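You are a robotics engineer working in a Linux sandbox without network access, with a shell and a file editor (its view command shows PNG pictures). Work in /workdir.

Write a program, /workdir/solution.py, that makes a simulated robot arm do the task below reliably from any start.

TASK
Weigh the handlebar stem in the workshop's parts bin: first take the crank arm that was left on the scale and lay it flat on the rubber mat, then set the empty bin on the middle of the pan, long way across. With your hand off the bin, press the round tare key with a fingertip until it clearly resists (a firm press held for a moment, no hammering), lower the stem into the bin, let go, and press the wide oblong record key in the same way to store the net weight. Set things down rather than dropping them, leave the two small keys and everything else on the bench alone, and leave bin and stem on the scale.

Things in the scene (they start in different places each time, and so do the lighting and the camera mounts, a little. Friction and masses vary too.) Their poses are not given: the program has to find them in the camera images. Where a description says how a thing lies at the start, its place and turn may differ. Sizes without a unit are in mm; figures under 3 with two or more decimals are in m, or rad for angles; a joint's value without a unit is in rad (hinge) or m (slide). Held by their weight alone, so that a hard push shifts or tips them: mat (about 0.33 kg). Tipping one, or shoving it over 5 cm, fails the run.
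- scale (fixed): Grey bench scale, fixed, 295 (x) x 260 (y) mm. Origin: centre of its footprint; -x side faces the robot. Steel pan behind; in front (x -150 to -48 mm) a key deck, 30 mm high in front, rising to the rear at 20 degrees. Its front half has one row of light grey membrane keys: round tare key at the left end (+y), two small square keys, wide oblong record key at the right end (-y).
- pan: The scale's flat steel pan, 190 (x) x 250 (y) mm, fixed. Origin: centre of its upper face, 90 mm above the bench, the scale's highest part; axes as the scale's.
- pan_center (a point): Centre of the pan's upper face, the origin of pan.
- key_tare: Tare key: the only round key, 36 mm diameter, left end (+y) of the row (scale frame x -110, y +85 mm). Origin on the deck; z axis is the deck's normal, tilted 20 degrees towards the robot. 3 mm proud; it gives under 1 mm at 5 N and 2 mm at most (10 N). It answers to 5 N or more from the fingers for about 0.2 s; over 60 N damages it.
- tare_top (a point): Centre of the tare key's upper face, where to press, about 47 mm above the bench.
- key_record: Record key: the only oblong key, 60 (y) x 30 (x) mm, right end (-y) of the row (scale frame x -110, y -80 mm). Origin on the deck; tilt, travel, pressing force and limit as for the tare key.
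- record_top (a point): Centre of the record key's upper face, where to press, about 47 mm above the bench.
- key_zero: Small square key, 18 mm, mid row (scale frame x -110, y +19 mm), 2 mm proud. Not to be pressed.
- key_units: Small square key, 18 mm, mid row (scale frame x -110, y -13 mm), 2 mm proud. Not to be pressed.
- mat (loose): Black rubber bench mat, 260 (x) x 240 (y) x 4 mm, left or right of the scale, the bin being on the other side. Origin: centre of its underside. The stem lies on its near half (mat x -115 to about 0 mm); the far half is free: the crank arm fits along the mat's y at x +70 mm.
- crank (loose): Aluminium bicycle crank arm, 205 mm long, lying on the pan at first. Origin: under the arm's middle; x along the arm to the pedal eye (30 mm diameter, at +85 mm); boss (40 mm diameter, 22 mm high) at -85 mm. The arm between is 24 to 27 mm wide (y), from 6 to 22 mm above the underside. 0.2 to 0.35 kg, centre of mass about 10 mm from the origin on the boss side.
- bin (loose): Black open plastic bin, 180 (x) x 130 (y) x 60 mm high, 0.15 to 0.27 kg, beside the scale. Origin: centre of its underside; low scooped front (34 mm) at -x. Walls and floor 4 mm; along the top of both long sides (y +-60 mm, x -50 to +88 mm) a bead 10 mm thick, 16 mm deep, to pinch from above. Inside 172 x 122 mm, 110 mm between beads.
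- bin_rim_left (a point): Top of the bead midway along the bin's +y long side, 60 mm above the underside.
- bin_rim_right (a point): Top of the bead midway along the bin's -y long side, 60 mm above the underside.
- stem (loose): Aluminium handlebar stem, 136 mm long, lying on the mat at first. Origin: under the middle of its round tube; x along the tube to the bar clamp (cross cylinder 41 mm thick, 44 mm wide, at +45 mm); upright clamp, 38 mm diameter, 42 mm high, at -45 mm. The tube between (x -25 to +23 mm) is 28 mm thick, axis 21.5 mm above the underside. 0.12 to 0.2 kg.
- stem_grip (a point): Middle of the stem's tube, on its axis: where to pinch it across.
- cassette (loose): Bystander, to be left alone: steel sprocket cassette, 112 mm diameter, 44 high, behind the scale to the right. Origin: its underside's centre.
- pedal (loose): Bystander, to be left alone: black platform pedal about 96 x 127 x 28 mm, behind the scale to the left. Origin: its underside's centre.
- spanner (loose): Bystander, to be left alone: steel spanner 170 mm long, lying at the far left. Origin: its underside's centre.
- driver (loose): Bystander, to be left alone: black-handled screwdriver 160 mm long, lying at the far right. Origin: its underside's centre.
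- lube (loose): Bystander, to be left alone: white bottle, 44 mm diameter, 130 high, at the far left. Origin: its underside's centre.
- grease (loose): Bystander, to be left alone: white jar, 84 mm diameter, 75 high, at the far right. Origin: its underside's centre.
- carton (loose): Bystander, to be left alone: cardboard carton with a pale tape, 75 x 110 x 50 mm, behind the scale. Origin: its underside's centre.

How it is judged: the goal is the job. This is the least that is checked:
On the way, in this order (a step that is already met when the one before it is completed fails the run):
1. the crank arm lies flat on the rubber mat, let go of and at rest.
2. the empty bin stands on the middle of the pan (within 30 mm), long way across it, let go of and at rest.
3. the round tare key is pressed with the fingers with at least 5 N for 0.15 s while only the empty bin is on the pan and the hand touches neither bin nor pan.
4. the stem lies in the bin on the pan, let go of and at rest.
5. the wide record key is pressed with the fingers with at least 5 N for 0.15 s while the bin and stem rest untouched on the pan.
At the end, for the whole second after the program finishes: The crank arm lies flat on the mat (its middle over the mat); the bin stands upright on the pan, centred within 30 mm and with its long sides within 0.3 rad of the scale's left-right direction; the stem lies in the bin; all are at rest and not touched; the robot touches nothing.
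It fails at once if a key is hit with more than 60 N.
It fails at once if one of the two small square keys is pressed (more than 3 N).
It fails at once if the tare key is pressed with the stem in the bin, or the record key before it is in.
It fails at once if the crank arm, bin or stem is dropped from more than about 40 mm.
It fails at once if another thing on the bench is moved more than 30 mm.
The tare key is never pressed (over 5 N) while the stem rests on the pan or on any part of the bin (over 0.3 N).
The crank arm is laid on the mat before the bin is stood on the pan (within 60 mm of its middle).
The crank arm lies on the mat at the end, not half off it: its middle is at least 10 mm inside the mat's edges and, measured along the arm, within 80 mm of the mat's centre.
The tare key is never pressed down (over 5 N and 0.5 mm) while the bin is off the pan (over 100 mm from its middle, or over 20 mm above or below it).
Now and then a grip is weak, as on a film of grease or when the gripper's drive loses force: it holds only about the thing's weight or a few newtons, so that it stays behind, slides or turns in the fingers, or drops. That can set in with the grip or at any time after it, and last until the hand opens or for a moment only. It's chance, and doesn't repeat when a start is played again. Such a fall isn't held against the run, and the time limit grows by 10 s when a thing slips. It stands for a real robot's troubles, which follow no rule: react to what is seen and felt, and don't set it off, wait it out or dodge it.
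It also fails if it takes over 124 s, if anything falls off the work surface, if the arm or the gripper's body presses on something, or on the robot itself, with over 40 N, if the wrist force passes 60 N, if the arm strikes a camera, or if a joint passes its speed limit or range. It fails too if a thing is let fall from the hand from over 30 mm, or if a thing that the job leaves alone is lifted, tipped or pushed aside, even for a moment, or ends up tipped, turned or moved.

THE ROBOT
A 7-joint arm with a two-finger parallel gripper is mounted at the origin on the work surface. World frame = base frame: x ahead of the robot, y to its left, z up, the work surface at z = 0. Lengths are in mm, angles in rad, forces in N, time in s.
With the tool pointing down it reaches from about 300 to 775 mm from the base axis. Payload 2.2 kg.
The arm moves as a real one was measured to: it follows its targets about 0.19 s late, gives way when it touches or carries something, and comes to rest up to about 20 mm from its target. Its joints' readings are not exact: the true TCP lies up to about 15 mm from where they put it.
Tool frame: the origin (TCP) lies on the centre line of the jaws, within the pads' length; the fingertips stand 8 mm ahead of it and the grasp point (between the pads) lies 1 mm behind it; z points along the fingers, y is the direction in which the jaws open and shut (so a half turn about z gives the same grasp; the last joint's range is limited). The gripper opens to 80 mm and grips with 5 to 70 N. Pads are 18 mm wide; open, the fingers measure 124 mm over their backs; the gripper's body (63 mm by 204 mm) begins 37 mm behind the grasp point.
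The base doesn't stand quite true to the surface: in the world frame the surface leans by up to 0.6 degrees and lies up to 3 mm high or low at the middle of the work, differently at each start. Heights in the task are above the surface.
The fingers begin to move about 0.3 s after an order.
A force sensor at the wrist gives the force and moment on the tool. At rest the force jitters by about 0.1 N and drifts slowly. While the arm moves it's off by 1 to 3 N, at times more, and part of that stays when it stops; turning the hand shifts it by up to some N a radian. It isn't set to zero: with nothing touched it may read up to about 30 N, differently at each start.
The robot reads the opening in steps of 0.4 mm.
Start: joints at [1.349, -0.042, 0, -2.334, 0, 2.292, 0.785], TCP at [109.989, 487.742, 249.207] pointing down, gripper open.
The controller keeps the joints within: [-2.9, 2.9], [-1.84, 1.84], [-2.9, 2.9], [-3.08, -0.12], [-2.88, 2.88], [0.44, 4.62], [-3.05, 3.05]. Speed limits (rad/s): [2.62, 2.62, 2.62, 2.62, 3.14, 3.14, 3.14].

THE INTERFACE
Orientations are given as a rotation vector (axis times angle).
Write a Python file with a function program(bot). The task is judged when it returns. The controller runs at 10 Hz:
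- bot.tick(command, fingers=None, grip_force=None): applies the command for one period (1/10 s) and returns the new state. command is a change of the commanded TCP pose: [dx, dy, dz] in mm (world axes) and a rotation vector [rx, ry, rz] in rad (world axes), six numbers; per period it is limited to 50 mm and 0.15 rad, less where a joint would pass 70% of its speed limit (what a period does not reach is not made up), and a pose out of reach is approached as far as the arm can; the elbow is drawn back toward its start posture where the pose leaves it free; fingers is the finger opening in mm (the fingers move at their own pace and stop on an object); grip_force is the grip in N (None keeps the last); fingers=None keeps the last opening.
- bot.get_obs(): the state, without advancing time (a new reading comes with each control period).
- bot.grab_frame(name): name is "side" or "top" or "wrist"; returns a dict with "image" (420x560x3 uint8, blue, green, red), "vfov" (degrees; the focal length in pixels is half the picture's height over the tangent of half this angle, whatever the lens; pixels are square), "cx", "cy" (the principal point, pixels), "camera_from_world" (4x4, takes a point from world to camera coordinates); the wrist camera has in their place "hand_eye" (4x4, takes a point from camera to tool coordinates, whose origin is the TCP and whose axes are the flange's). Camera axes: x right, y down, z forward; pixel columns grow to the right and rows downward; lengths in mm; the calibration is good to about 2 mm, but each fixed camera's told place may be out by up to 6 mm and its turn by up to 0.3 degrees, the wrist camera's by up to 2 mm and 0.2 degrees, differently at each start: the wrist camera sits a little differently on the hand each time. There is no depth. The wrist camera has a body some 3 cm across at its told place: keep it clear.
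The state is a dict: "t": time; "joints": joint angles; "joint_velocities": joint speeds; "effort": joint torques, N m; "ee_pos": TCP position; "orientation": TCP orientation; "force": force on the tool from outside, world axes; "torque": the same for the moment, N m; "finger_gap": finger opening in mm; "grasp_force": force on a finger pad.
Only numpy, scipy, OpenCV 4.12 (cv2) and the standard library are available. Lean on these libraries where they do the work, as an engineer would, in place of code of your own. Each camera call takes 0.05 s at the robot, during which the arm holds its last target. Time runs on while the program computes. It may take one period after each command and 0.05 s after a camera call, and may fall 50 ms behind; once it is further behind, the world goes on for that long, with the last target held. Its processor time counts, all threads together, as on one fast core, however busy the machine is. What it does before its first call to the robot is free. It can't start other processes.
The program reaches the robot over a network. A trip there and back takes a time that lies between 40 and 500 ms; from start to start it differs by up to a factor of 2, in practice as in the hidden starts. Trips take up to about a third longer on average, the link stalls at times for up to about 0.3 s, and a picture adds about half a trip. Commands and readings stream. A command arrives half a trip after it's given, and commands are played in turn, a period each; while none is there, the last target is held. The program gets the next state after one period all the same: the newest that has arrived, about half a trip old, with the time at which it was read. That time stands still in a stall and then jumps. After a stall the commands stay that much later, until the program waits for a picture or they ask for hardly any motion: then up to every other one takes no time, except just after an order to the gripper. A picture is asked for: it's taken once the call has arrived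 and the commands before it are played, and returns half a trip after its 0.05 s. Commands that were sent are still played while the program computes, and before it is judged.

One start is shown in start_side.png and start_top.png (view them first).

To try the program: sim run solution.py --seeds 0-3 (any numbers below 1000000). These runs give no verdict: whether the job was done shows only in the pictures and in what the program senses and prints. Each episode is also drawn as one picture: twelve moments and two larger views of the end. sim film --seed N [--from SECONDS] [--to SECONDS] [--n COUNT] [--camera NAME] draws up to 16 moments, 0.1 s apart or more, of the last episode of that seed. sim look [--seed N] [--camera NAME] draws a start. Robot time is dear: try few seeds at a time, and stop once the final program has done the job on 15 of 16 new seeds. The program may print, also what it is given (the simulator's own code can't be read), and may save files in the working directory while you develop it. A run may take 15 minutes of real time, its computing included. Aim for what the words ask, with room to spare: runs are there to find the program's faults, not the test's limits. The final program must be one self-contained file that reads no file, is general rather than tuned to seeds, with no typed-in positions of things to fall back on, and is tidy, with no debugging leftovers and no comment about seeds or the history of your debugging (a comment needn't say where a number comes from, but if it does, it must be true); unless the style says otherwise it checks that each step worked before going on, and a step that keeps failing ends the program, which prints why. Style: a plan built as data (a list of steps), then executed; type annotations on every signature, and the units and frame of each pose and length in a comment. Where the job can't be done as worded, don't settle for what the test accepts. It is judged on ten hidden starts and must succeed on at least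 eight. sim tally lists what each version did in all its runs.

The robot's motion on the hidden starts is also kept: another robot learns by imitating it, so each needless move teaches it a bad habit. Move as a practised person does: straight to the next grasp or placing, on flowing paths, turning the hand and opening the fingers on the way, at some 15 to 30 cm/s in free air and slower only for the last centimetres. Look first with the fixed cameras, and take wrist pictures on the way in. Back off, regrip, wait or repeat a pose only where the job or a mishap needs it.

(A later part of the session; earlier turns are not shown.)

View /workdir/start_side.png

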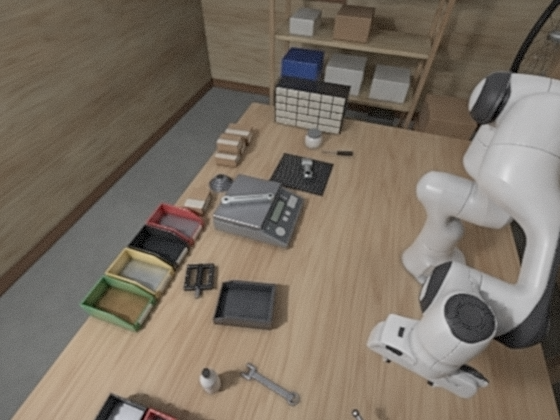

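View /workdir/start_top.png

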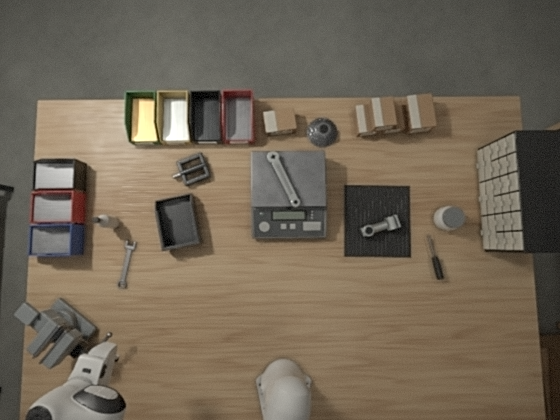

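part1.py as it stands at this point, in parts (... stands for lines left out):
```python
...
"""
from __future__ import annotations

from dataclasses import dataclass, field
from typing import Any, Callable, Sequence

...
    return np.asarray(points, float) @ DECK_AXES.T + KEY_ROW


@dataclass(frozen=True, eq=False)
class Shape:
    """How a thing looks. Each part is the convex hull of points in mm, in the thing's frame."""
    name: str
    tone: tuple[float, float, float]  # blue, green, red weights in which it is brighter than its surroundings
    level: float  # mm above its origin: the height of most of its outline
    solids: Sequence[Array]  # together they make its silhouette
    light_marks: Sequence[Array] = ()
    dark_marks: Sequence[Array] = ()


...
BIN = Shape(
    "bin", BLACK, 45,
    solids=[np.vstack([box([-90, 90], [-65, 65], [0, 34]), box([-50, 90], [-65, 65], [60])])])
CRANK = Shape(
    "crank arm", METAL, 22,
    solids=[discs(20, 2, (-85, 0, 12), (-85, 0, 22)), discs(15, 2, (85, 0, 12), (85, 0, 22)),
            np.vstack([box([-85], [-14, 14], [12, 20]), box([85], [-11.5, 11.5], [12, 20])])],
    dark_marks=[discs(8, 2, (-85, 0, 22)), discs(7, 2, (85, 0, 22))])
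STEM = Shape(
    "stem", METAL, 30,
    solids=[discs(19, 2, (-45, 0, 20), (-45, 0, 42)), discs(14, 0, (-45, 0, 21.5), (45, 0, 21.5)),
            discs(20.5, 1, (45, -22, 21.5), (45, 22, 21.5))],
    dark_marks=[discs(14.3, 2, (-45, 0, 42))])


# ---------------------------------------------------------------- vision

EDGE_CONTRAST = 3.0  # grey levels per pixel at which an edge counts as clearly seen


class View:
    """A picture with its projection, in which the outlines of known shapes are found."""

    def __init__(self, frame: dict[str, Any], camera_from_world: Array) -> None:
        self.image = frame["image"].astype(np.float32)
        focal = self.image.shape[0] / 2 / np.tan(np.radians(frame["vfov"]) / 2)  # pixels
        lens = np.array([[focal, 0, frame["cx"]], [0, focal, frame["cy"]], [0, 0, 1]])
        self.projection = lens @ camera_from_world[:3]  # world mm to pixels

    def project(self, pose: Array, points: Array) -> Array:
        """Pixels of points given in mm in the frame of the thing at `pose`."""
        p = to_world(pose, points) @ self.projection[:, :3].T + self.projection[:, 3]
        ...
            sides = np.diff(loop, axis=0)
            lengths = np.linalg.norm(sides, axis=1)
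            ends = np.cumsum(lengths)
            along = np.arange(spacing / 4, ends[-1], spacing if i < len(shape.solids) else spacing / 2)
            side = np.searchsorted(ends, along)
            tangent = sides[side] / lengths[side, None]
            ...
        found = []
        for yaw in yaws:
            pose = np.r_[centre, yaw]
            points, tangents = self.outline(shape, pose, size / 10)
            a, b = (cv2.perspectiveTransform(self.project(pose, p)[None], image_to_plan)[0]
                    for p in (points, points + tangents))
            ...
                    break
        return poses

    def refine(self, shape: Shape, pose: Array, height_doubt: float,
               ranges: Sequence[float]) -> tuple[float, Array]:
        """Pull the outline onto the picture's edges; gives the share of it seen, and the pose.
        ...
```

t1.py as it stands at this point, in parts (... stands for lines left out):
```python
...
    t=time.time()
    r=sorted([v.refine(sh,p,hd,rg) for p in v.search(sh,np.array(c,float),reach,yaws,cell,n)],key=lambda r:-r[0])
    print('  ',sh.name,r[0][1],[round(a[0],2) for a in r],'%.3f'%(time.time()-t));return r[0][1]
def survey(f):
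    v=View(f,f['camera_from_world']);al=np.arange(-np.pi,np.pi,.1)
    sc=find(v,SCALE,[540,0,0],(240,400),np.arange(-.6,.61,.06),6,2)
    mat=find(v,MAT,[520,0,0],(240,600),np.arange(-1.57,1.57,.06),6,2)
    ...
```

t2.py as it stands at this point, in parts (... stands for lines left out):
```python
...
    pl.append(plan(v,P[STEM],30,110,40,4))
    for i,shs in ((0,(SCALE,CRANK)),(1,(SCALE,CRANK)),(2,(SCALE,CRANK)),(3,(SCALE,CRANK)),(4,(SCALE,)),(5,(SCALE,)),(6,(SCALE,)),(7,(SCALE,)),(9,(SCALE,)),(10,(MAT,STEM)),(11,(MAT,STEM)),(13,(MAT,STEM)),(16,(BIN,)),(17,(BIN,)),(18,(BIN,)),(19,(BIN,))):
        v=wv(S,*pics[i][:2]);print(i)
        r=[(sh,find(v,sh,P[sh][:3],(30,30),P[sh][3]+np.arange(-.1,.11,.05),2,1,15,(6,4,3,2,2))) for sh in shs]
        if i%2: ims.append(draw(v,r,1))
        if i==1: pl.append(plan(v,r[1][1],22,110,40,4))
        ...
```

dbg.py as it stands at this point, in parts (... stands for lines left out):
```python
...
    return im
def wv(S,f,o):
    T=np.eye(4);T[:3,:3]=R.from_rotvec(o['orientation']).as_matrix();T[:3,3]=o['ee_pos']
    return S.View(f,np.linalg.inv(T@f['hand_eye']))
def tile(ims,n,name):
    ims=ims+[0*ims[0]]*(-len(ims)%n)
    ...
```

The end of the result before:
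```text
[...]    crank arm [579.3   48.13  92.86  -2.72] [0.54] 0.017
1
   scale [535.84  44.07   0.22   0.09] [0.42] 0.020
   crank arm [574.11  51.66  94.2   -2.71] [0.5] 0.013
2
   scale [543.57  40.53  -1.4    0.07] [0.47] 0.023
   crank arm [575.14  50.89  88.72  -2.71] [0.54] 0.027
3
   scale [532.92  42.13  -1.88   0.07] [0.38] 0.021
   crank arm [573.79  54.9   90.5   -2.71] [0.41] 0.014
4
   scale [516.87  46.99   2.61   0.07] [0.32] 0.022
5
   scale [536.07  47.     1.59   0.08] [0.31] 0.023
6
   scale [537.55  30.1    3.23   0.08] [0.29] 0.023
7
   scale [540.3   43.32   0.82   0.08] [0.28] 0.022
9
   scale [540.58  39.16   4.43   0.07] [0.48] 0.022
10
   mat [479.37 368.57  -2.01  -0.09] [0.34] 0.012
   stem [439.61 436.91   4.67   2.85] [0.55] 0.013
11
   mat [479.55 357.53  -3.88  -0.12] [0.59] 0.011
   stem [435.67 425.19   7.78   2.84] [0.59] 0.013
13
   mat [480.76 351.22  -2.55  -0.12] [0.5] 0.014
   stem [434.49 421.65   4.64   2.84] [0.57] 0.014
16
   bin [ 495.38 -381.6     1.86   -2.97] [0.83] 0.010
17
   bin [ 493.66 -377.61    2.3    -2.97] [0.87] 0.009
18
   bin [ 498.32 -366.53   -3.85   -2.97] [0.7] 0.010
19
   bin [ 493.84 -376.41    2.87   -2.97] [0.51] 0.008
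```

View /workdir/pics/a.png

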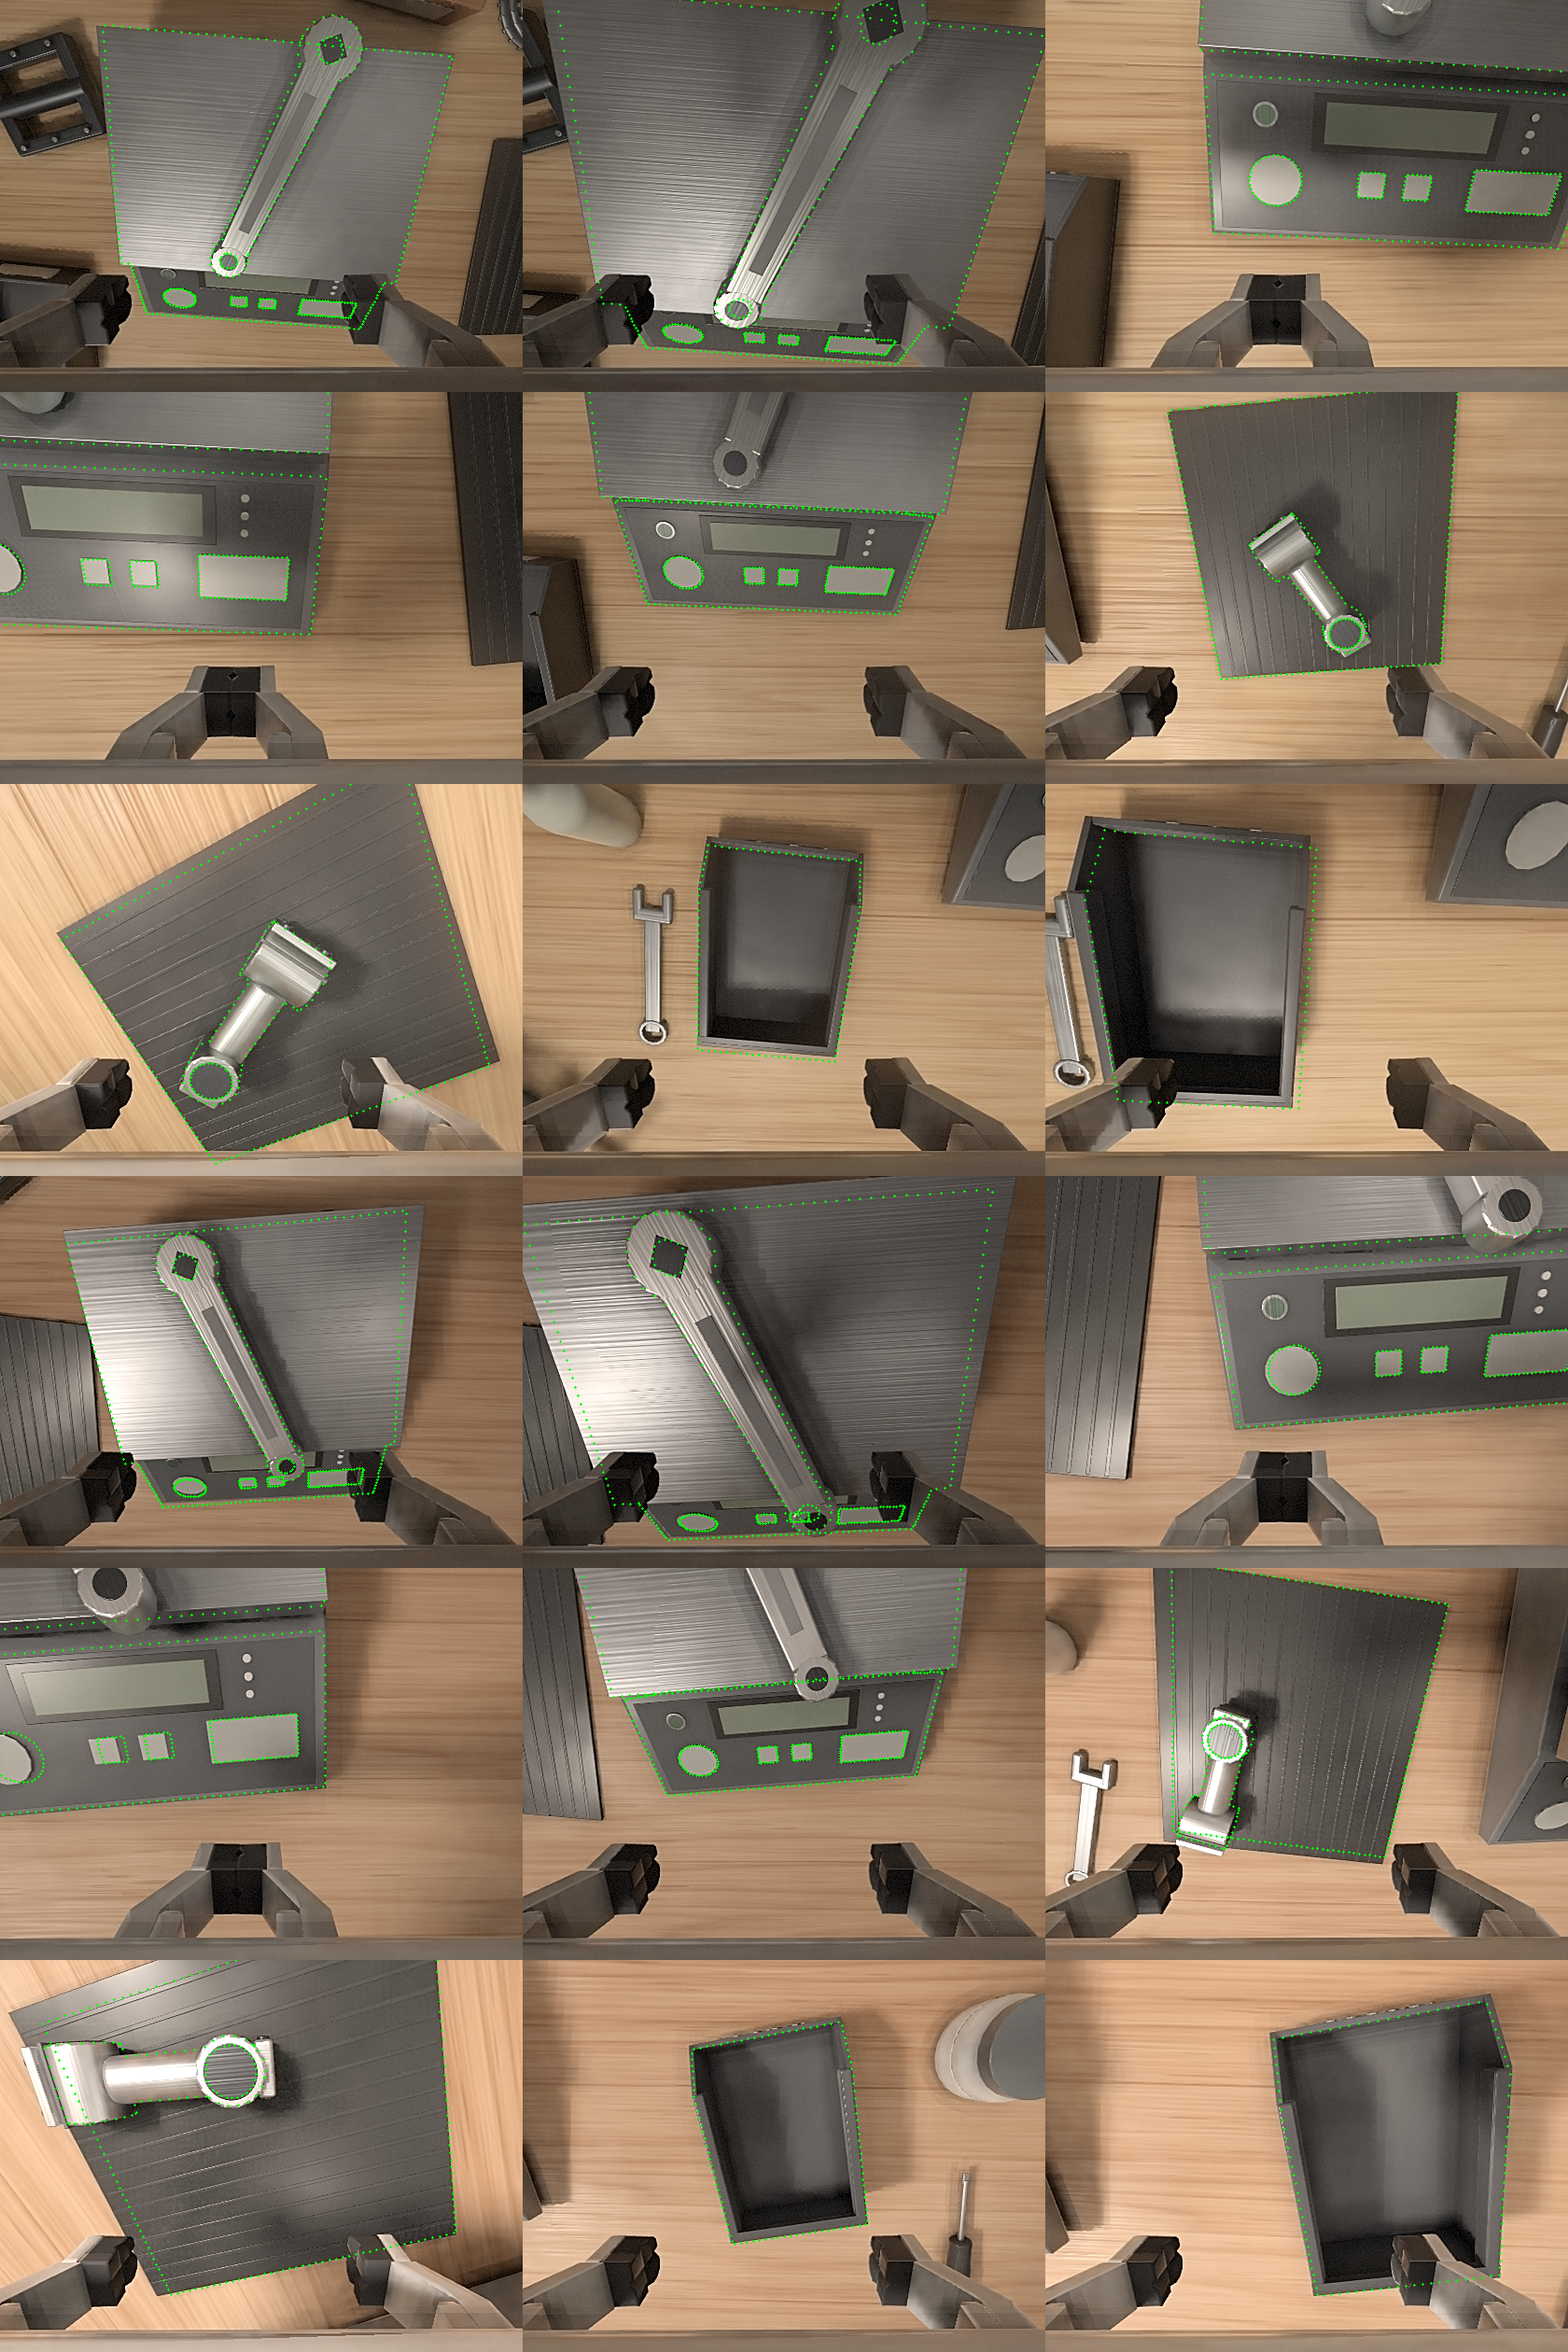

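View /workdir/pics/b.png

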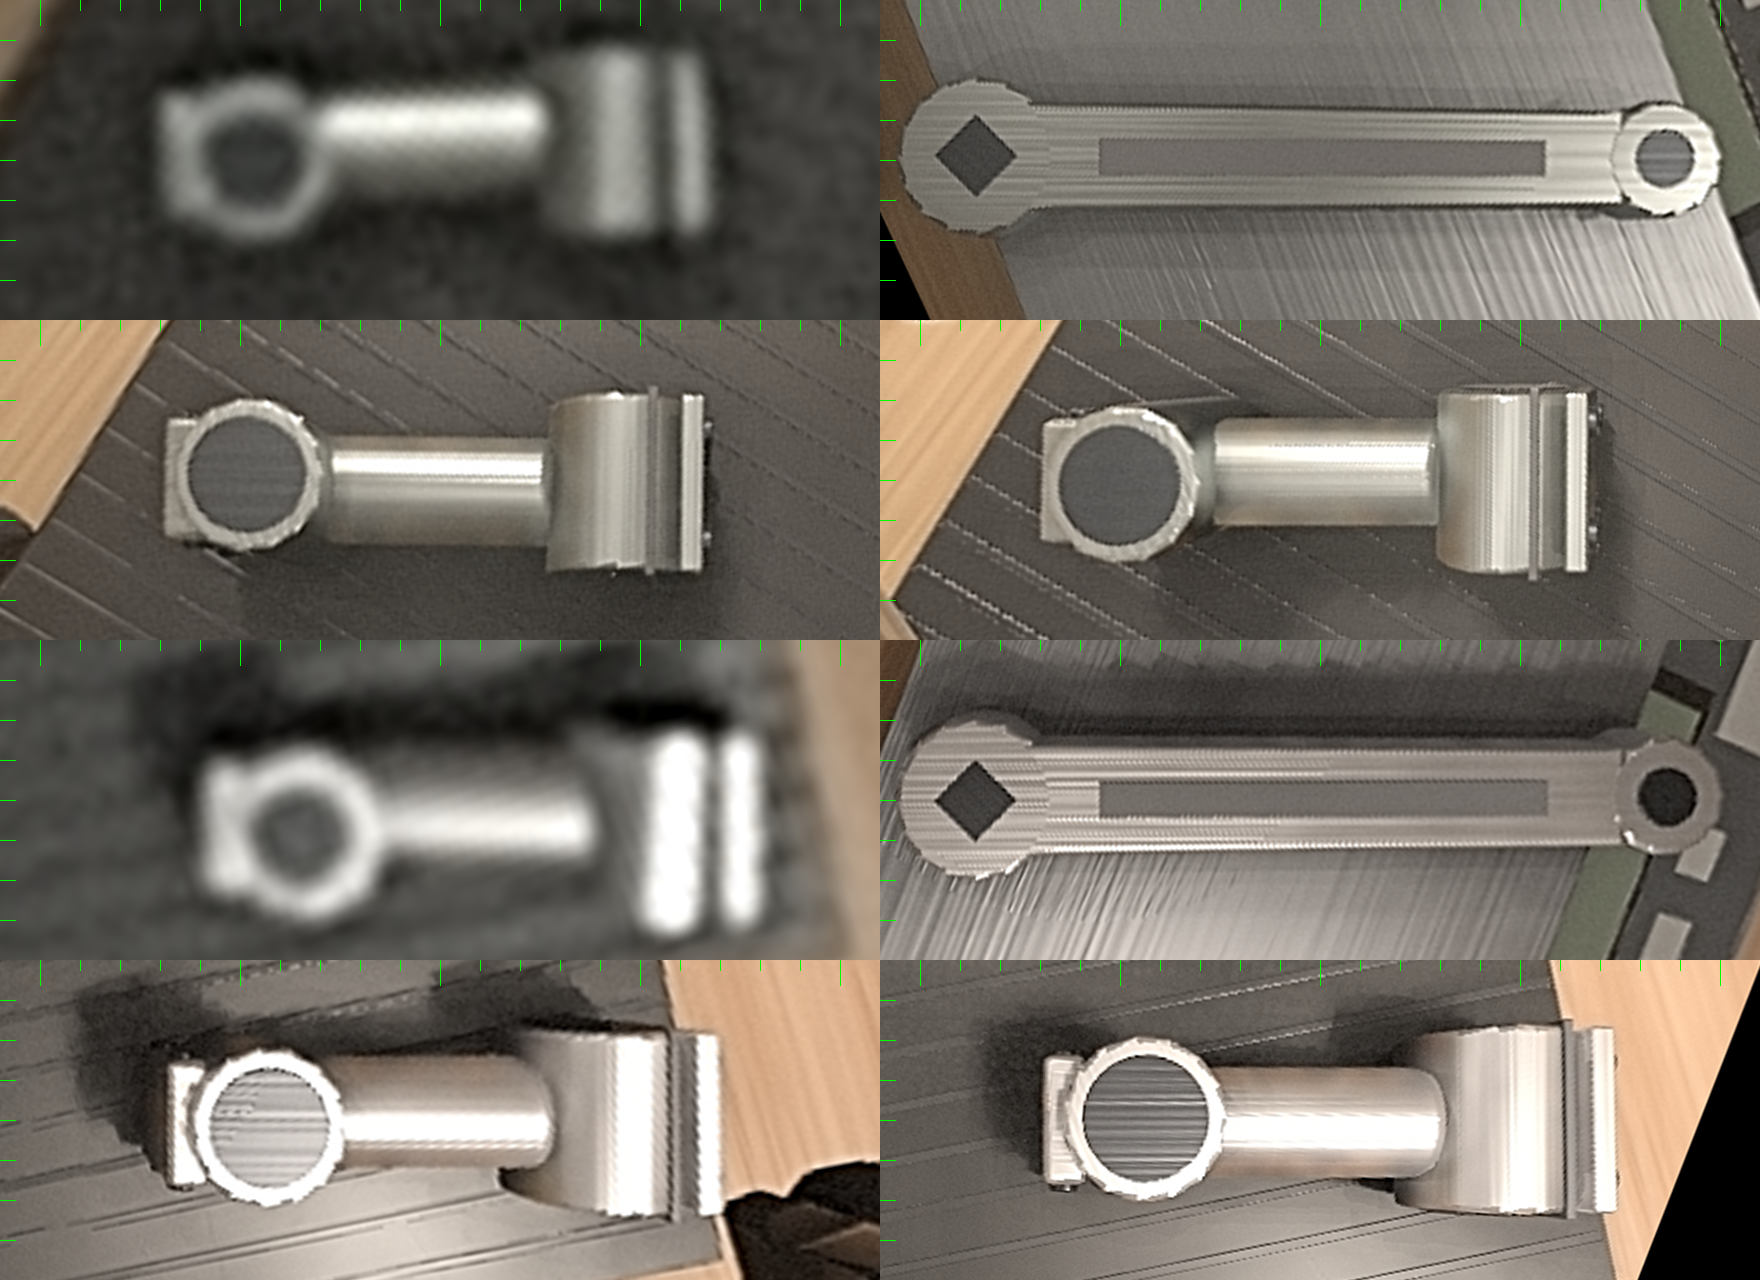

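```bash
cd /workdir; python3 - <<'E'
s=open('part1.py').read()
a=s.index('CRANK = Shape(');b=s.index('# ---------------------------------------------------------------- vision')
s=s[:a]+'''CRANK = Shape(
    "crank arm", METAL, 22,
    solids=[discs(19.5, 2, (-85, 0, 16), (-85, 0, 21)), discs(14.5, 2, (85, 0, 16), (85, 0, 21)),
            np.vstack([box([-85], [-13, 13], [20]), box([85], [-11, 11], [20])])],
    dark_marks=[np.vstack([box([-95, -75], [0], [22]), box([-85], [-10, 10], [22])]),
                discs(7.2, 2, (85, 0, 22)), box([-55, 55], [-4.6, 4.6], [22])])
STEM = Shape(
    "stem", METAL, 32,
    solids=[discs(19, 2, (-45, 0, 34), (-45, 0, 42)), discs(12.5, 0, (-45, 0, 22.5), (45, 0, 22.5)),
            box([28, 52], [-22, 22], [32, 40]), box([-69, -50], [-14.5, 14.5], [37]),
            box([60, 66], [-21, 21], [39])],
    dark_marks=[discs(14.3, 2, (-45, 0, 42))])


'''+s[b:]
s=s.replace("spacing if i < len(shape.solids) else spacing / 2)","spacing)")
s=s.replace('''    def __init__(self, frame: dict[str, Any], camera_from_world: Array) -> None:
''','''    def __init__(self, frame: dict[str, Any], camera_from_world: Array, pivot: Array) -> None:
        self.pivot = pivot  # mm: the point about which the camera's told pose may be tilted
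''')
s=s.replace('''    def project(self''','''    def tilted(self, tilt: Array) -> View:
        """The same picture with the scene turned about the pivot (rad about x and y)."""
        motion = np.eye(4)
        motion[:3, :3] = cv2.Rodrigues(np.r_[tilt, 0.0])[0]
        motion[:3, 3] = self.pivot - motion[:3, :3] @ self.pivot
        view = copy(self)
        view.projection = self.projection @ motion
        return view

    def project(self''',1)
s=s.replace("from dataclasses","from copy import copy\nfrom dataclasses")
s=s.replace('''class View:''','''@dataclass
class Fit:
    """A shape found in a picture."""
    seen: float  # share of its outline that lies on edges
    pose: Array  # mm and rad, world frame
    view: View  # the picture, with the camera tilt that fitted best


class View:''')
a=s.index('    def refine(')
s=s[:a]+'''    def refine(self, shape: Shape, pose: Array, spans: Sequence[float],
               height_doubt: float = 0.1, tilt_doubt: float = 1e-5) -> Fit:
        """Pull the outline onto the edges that lie within each of the `spans` (pixels) in turn.

        The doubts say how uncertain the pose's height (mm) and the camera's tilt (rad) are.
        """
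        tone = cv2.GaussianBlur(cv2.transform(self.image, np.array([shape.tone])), (0, 0), 0.9)
        gradient = cv2.merge([cv2.Sobel(tone, -1, 1, 0, scale=1 / 8), cv2.Sobel(tone, -1, 0, 1, scale=1 / 8)])
        start = state = np.r_[pose, 0, 0]  # the pose, then the tilt
        prior = np.diag(2 / np.array([50, 50, height_doubt, 1, tilt_doubt, tilt_doubt]))
        nudges = np.diag([1, 1, 1, 0.005, 0.005, 0.005])  # mm and rad
        seen = 0.0
        for span in spans:
            view = self.tilted(state[4:])
            points, tangents = view.outline(shape, state[:4], 3.0)
            uv, normals = view.edges(state[:4], points, tangents)
            in_picture = np.all((uv > 2) & (uv < np.array(tone.shape[::-1]) - 3), axis=1)
            steps = np.linspace(-span, span, 25)
            probes = (uv[:, None] + steps[:, None] * normals[:, None]).astype(np.float32)
            g = cv2.remap(gradient, probes, None, cv2.INTER_LINEAR)
            rise = np.maximum(np.einsum("ijk,ik->ij", g, normals), 0)
            peaks = np.zeros_like(rise)
            peaks[:, 1:-1] = rise[:, 1:-1] * (rise[:, 1:-1] >= np.maximum(rise[:, :-2], rise[:, 2:]))
            pick = np.argmax(np.sqrt(peaks) * (2 - (steps / span) ** 2), axis=1)
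            rows = np.arange(len(pick))
            clear = in_picture * peaks[rows, pick] ** 2 / ((g[rows, pick] ** 2).sum(1) + EDGE_CONTRAST ** 2)
            crest = np.maximum(rise - 0.6 * rise[rows, pick, None], 0) * (abs(steps - steps[pick, None]) < 1.5)
            miss = crest @ steps / (crest.sum(1) + 1e-9)  # pixels
            seen = float(clear @ (abs(miss) < 0.7 * span) / max(in_picture.sum(), len(uv) / 2))
            weight = clear / (1 + (1.5 * miss / span) ** 2)
            slopes = np.stack([((view.tilted(d[4:]).project(state[:4] + d[:4], points) - uv) * normals).sum(1)
                               / d.sum() for d in nudges], axis=1)
            state = state + np.linalg.lstsq(np.vstack([slopes * weight[:, None], prior]),
                                            np.r_[miss * weight, prior @ (start - state)], rcond=None)[0]
        return Fit(seen, state[:4], self.tilted(state[4:]))
'''
s=s.replace("size / 10)","size / 14)")
open('part1.py','w').write(s)
E
sed -i "s/np.linalg.inv(T@f\['hand_eye'\]))/np.linalg.inv(T@f['hand_eye']),o['ee_pos'])/" dbg.py
python3 - <<'E'
s=open('/workdir/t1.py').read()
a=s.index('def find');b=s.index('def survey')
s=s[:a]+'''def find(v,sh,c,reach,yaws,cell,n,hd=.1,rg=(3,2,2,1.5,1.5),td=1e-5):
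    t=time.time()
    r=sorted([v.refine(sh,p,rg,hd,td) for p in v.search(sh,np.array(c,float),reach,yaws,cell,n)],key=lambda r:-r.seen)
    tl=np.degrees(cv2.Rodrigues(np.linalg.inv(v.projection[:,:3])@r[0].view.projection[:,:3])[0].ravel()[:2])
    v.projection=r[0].view.projection
    print('  ',sh.name,r[0].pose,[round(a.seen,2) for a in r],tl,'%.3f'%(time.time()-t));return r[0].pose
'''+s[b:].replace("f['camera_from_world'])","f['camera_from_world'],np.zeros(3))")
open('/workdir/t1.py','w').write(s)
s=open('/workdir/t2.py').read()
s=s.replace("2,1,15,(6,4,3,2,2))","2,1,15,*(((6,4,3,2,2),) if sh in(CRANK,STEM) else ((12,10,7,5,3,2,2),.02)))")
open('/workdir/t2.py','w').write(s)
E
python3 t1.py | grep -E "stem|crank" | sort -s -k1,1; python3 t2.py
```

View /workdir/pics/a.png

```text
   crank arm [672.92 108.16  90.     2.73] [0.65, 0.56, 0.32] [0. 0.] 0.121
   crank arm [567.14  50.31  90.    -2.7 ] [0.91, 0.81, 0.36] [0. 0.] 0.108
   crank arm [644.88  54.38  90.     2.91] [0.88, 0.77, 0.32] [0. 0.] 0.116
   crank arm [591.14 -70.92  90.    -2.69] [0.75, 0.63, 0.52] [0. 0.] 0.120
   crank arm [657.42  31.89  90.     3.01] [0.8, 0.69, 0.49] [0. 0.] 0.108
   crank arm [628.93 -63.28  90.    -2.69] [0.9, 0.78, 0.34] [0. 0.] 0.104
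   crank arm [631.96   2.38  90.     2.58] [0.82, 0.73, 0.52] [0. 0.] 0.104
   crank arm [629.08  21.64  90.    -2.7 ] [0.89, 0.81, 0.39] [0. 0.] 0.122
   crank arm [642.14  31.75  90.     2.84] [0.62, 0.53, 0.29] [0. 0.] 0.126
   crank arm [ 579.83 -105.69   90.      2.82] [0.89, 0.78, 0.33] [0. 0.] 0.104
   crank arm [641.94  26.71  90.     2.8 ] [0.8, 0.67, 0.36] [0. 0.] 0.112
   crank arm [ 582.85 -107.55   90.     -2.93] [0.76, 0.7, 0.33] [0. 0.] 0.110
   crank arm [594.09 -42.08  90.     3.01] [0.9, 0.75, 0.34] [0. 0.] 0.109
   crank arm [ 608.95 -127.18   90.      3.06] [0.87, 0.76, 0.37] [0. 0.] 0.118
   crank arm [602.1   44.03  90.     2.91] [0.76, 0.67, 0.32] [0. 0.] 0.129
   crank arm [654.53 -12.14  90.     3.04] [0.84, 0.76, 0.35] [0. 0.] 0.111
   crank arm [ 654.8  -105.68   90.     -3.06] [0.88, 0.77, 0.36] [0. 0.] 0.118
   crank arm [600.05 -15.6   90.     3.11] [0.79, 0.66, 0.32] [0. 0.] 0.128
   crank arm [628.38 -22.95  90.    -2.81] [0.84, 0.73, 0.39] [0. 0.] 0.122
   crank arm [656.22 -50.28  90.     3.06] [0.92, 0.78, 0.39] [0. 0.] 0.111
   stem [ 543.65 -251.39    3.99    0.63] [0.69, 0.68, 0.4] [0. 0.] 0.113
   stem [428.99 419.44   4.     2.85] [0.69, 0.44, 0.35] [0. 0.] 0.103
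   stem [ 549.52 -305.34    4.      2.3 ] [0.72, 0.72, 0.47] [0. 0.] 0.119
   stem [429.74 304.27   4.    -2.14] [0.63, 0.5, 0.4] [0. 0.] 0.109
   stem [ 478.52 -315.16    3.99    1.61] [0.57, 0.39, 0.3] [0. 0.] 0.114
   stem [538.77 275.42   4.    -2.86] [0.67, 0.54, 0.48] [0. 0.] 0.102
   stem [460.28 396.89   4.    -3.02] [0.64, 0.42, 0.29] [0. 0.] 0.105
   stem [ 569.83 -268.67    4.      1.92] [0.72, 0.51, 0.44] [0. 0.] 0.108
   stem [ 485.23 -356.98    4.      2.24] [0.66, 0.5, 0.36] [0. 0.] 0.112
   stem [488.95 304.56   4.    -1.46] [0.67, 0.47, 0.43] [0. 0.] 0.099
   stem [584.49 322.05   4.     1.23] [0.7, 0.5, 0.41] [0. 0.] 0.099
   stem [472.88 257.94   3.99  -2.52] [0.69, 0.55, 0.47] [0. 0.] 0.106
   stem [ 479.47 -328.15    4.      2.64] [0.71, 0.45, 0.41] [0. 0.] 0.114
   stem [ 396.55 -432.78    4.      2.83] [0.7, 0.53, 0.38] [0. 0.] 0.122
   stem [ 468.36 -401.97    4.     -3.05] [0.7, 0.54, 0.45] [0. 0.] 0.119
   stem [461.4  350.82   4.     2.9 ] [0.7, 0.53, 0.37] [0. 0.] 0.102
   stem [ 468.74 -463.36    4.     -2.73] [0.68, 0.43, 0.43] [0. 0.] 0.113
   stem [512.81 362.6    4.     3.09] [0.66, 0.55, 0.44] [0. 0.] 0.112
   stem [ 466.4  -380.59    4.      1.61] [0.8, 0.48, 0.44] [0. 0.] 0.113
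   stem [ 479.63 -427.54    4.      2.22] [0.68, 0.37, 0.34] [0. 0.] 0.105
   scale [613.63 117.52  -0.    -0.03] [0.65, 0.18] [0. 0.] 0.069
   mat [ 568.76 -254.85   -0.01    0.09] [0.96, 0.31] [0. 0.] 0.051
   bin [425.14 405.39  -0.    -3.22] [0.83, 0.79, 0.55] [0. 0.] 0.054
   crank arm [672.92 108.16  90.     2.73] [0.65, 0.56, 0.32] [0. 0.] 0.119
   stem [ 543.65 -251.39    3.99    0.63] [0.69, 0.68, 0.4] [0. 0.] 0.120
0
   scale [631.85 113.58   3.22  -0.07] [0.71] [-0.34 -0.57] 0.032
   crank arm [689.71 103.44  92.88   2.7 ] [0.84] [0. 0.] 0.018
1
   scale [626.08 115.05   4.17  -0.06] [0.7] [-0.53 -0.68] 0.028
   crank arm [684.11 105.5   93.63   2.72] [0.84] [0. 0.] 0.017
2
   scale [625.55 115.52  -5.17  -0.06] [0.68] [-0.57 -0.71] 0.027
   crank arm [683.98 106.07  85.04   2.72] [0.79] [0. 0.] 0.018
3
   scale [625.05 115.62   4.54  -0.06] [0.68] [-0.47 -0.93] 0.028
   crank arm [682.06 106.52  93.22   2.72] [0.74] [0. 0.] 0.020
4
   scale [599.1  122.34   2.56  -0.05] [0.71] [ 0.67 -2.06] 0.031
5
   scale [622.08 120.99   2.67  -0.05] [0.7] [ 0.24 -0.94] 0.031
6
   scale [619.47 100.22   5.81  -0.05] [0.66] [ 0.18 -2.24] 0.031
7
   scale [623.05 118.88   4.24  -0.05] [0.66] [ 0.16 -2.46] 0.031
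9
   scale [624.45 115.41   3.37  -0.05] [0.79] [-0.69 -1.41] 0.030
10
   mat [ 582.65 -273.32    4.07    0.07] [0.98] [-1.15 -0.24] 0.020
   stem [ 555.03 -268.06    6.36    0.61] [0.73] [0. 0.] 0.020
11
   mat [ 580.29 -263.39    5.75    0.07] [0.95] [-0.86 -0.38] 0.016
   stem [ 552.75 -258.28    8.01    0.6 ] [0.67] [0. 0.] 0.019
13
   mat [ 577.43 -265.31    5.45    0.08] [0.88] [-1.28 -0.54] 0.019
   stem [ 550.39 -261.29    8.42    0.6 ] [0.48] [0. 0.] 0.020
16
   bin [427.19 415.6    3.25  -3.23] [0.73] [ 0.13 -2.21] 0.014
17
   bin [421.3  411.61   2.92  -3.23] [0.76] [-0.13 -3.53] 0.013
18
   bin [434.26 404.43  -2.58  -3.23] [0.82] [-0.83 -0.49] 0.013
19
   bin [433.6  412.83  -2.8   -3.23] [0.63] [-0.89  1.45] 0.013
   scale [531.44  40.47   0.     0.08] [0.61, 0.21] [0. 0.] 0.051
   mat [466.89 358.69   0.    -0.1 ] [0.97, 0.47] [0. 0.] 0.041
   bin [ 490.25 -369.26    0.     -2.96] [0.9, 0.84, 0.51] [0. 0.] 0.043
   crank arm [567.14  50.31  90.    -2.7 ] [0.91, 0.81, 0.36] [0. 0.] 0.120
   stem [428.99 419.44   4.     2.85] [0.69, 0.44, 0.35] [0. 0.] 0.121
0
   scale [541.78  37.74   7.7    0.06] [0.78] [-0.18 -1.22] 0.031
   crank arm [576.96  47.28  97.59  -2.71] [0.9] [0. 0.] 0.018
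1
   scale [537.19  40.68   8.5    0.07] [0.75] [ 0.05 -1.19] 0.029
   crank arm [572.25  50.57  98.4   -2.71] [0.9] [0. 0.] 0.019
2
   scale [537.26  41.86  -1.6    0.07] [0.69] [-0.38 -1.12] 0.033
   crank arm [572.68  51.54  88.54  -2.71] [0.76] [0. 0.] 0.019
3
   scale [535.25  36.42   3.1    0.05] [0.45] [ 0.82 -0.5 ] 0.028
   crank arm [573.15  51.95  94.4   -2.7 ] [0.59] [0. 0.] 0.019
4
   scale [512.14  47.26   5.8    0.08] [0.68] [ 0.89 -2.95] 0.033
5
   scale [533.43  46.54   5.13   0.08] [0.68] [ 0.98 -1.67] 0.031
6
   scale [532.02  28.79   5.91   0.08] [0.73] [ 1.07 -3.12] 0.030
7
   scale [534.87  43.53   4.85   0.08] [0.7] [ 0.75 -2.89] 0.030
9
   scale [534.9   39.32   6.88   0.07] [0.79] [-0.15 -2.29] 0.029
10
   mat [488.91 373.48   3.09  -0.12] [0.46] [-0.48  2.1 ] 0.018
   stem [443.28 440.68   0.62   2.85] [0.66] [0. 0.] 0.020
11
   mat [456.46 354.97  -7.65  -0.11] [0.62] [ 0.73 -1.57] 0.019
   stem [431.85 421.13  10.96   2.86] [0.63] [0. 0.] 0.020
13
   mat [476.05 347.5   -3.9   -0.11] [0.68] [ 0.6  -1.45] 0.018
   stem [426.24 421.8    4.05   2.84] [0.5] [0. 0.] 0.020
16
   bin [ 497.24 -378.67    5.14   -2.98] [0.95] [-0.81 -0.39] 0.015
17
   bin [ 490.11 -377.69    2.79   -2.97] [0.88] [ 0.02 -1.09] 0.014
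18
   bin [ 495.55 -368.19   -2.78   -2.97] [0.81] [ 0.65 -0.16] 0.014
19
   bin [ 495.99 -372.53    4.29   -2.97] [0.71] [-0.96 -1.07] 0.014
```

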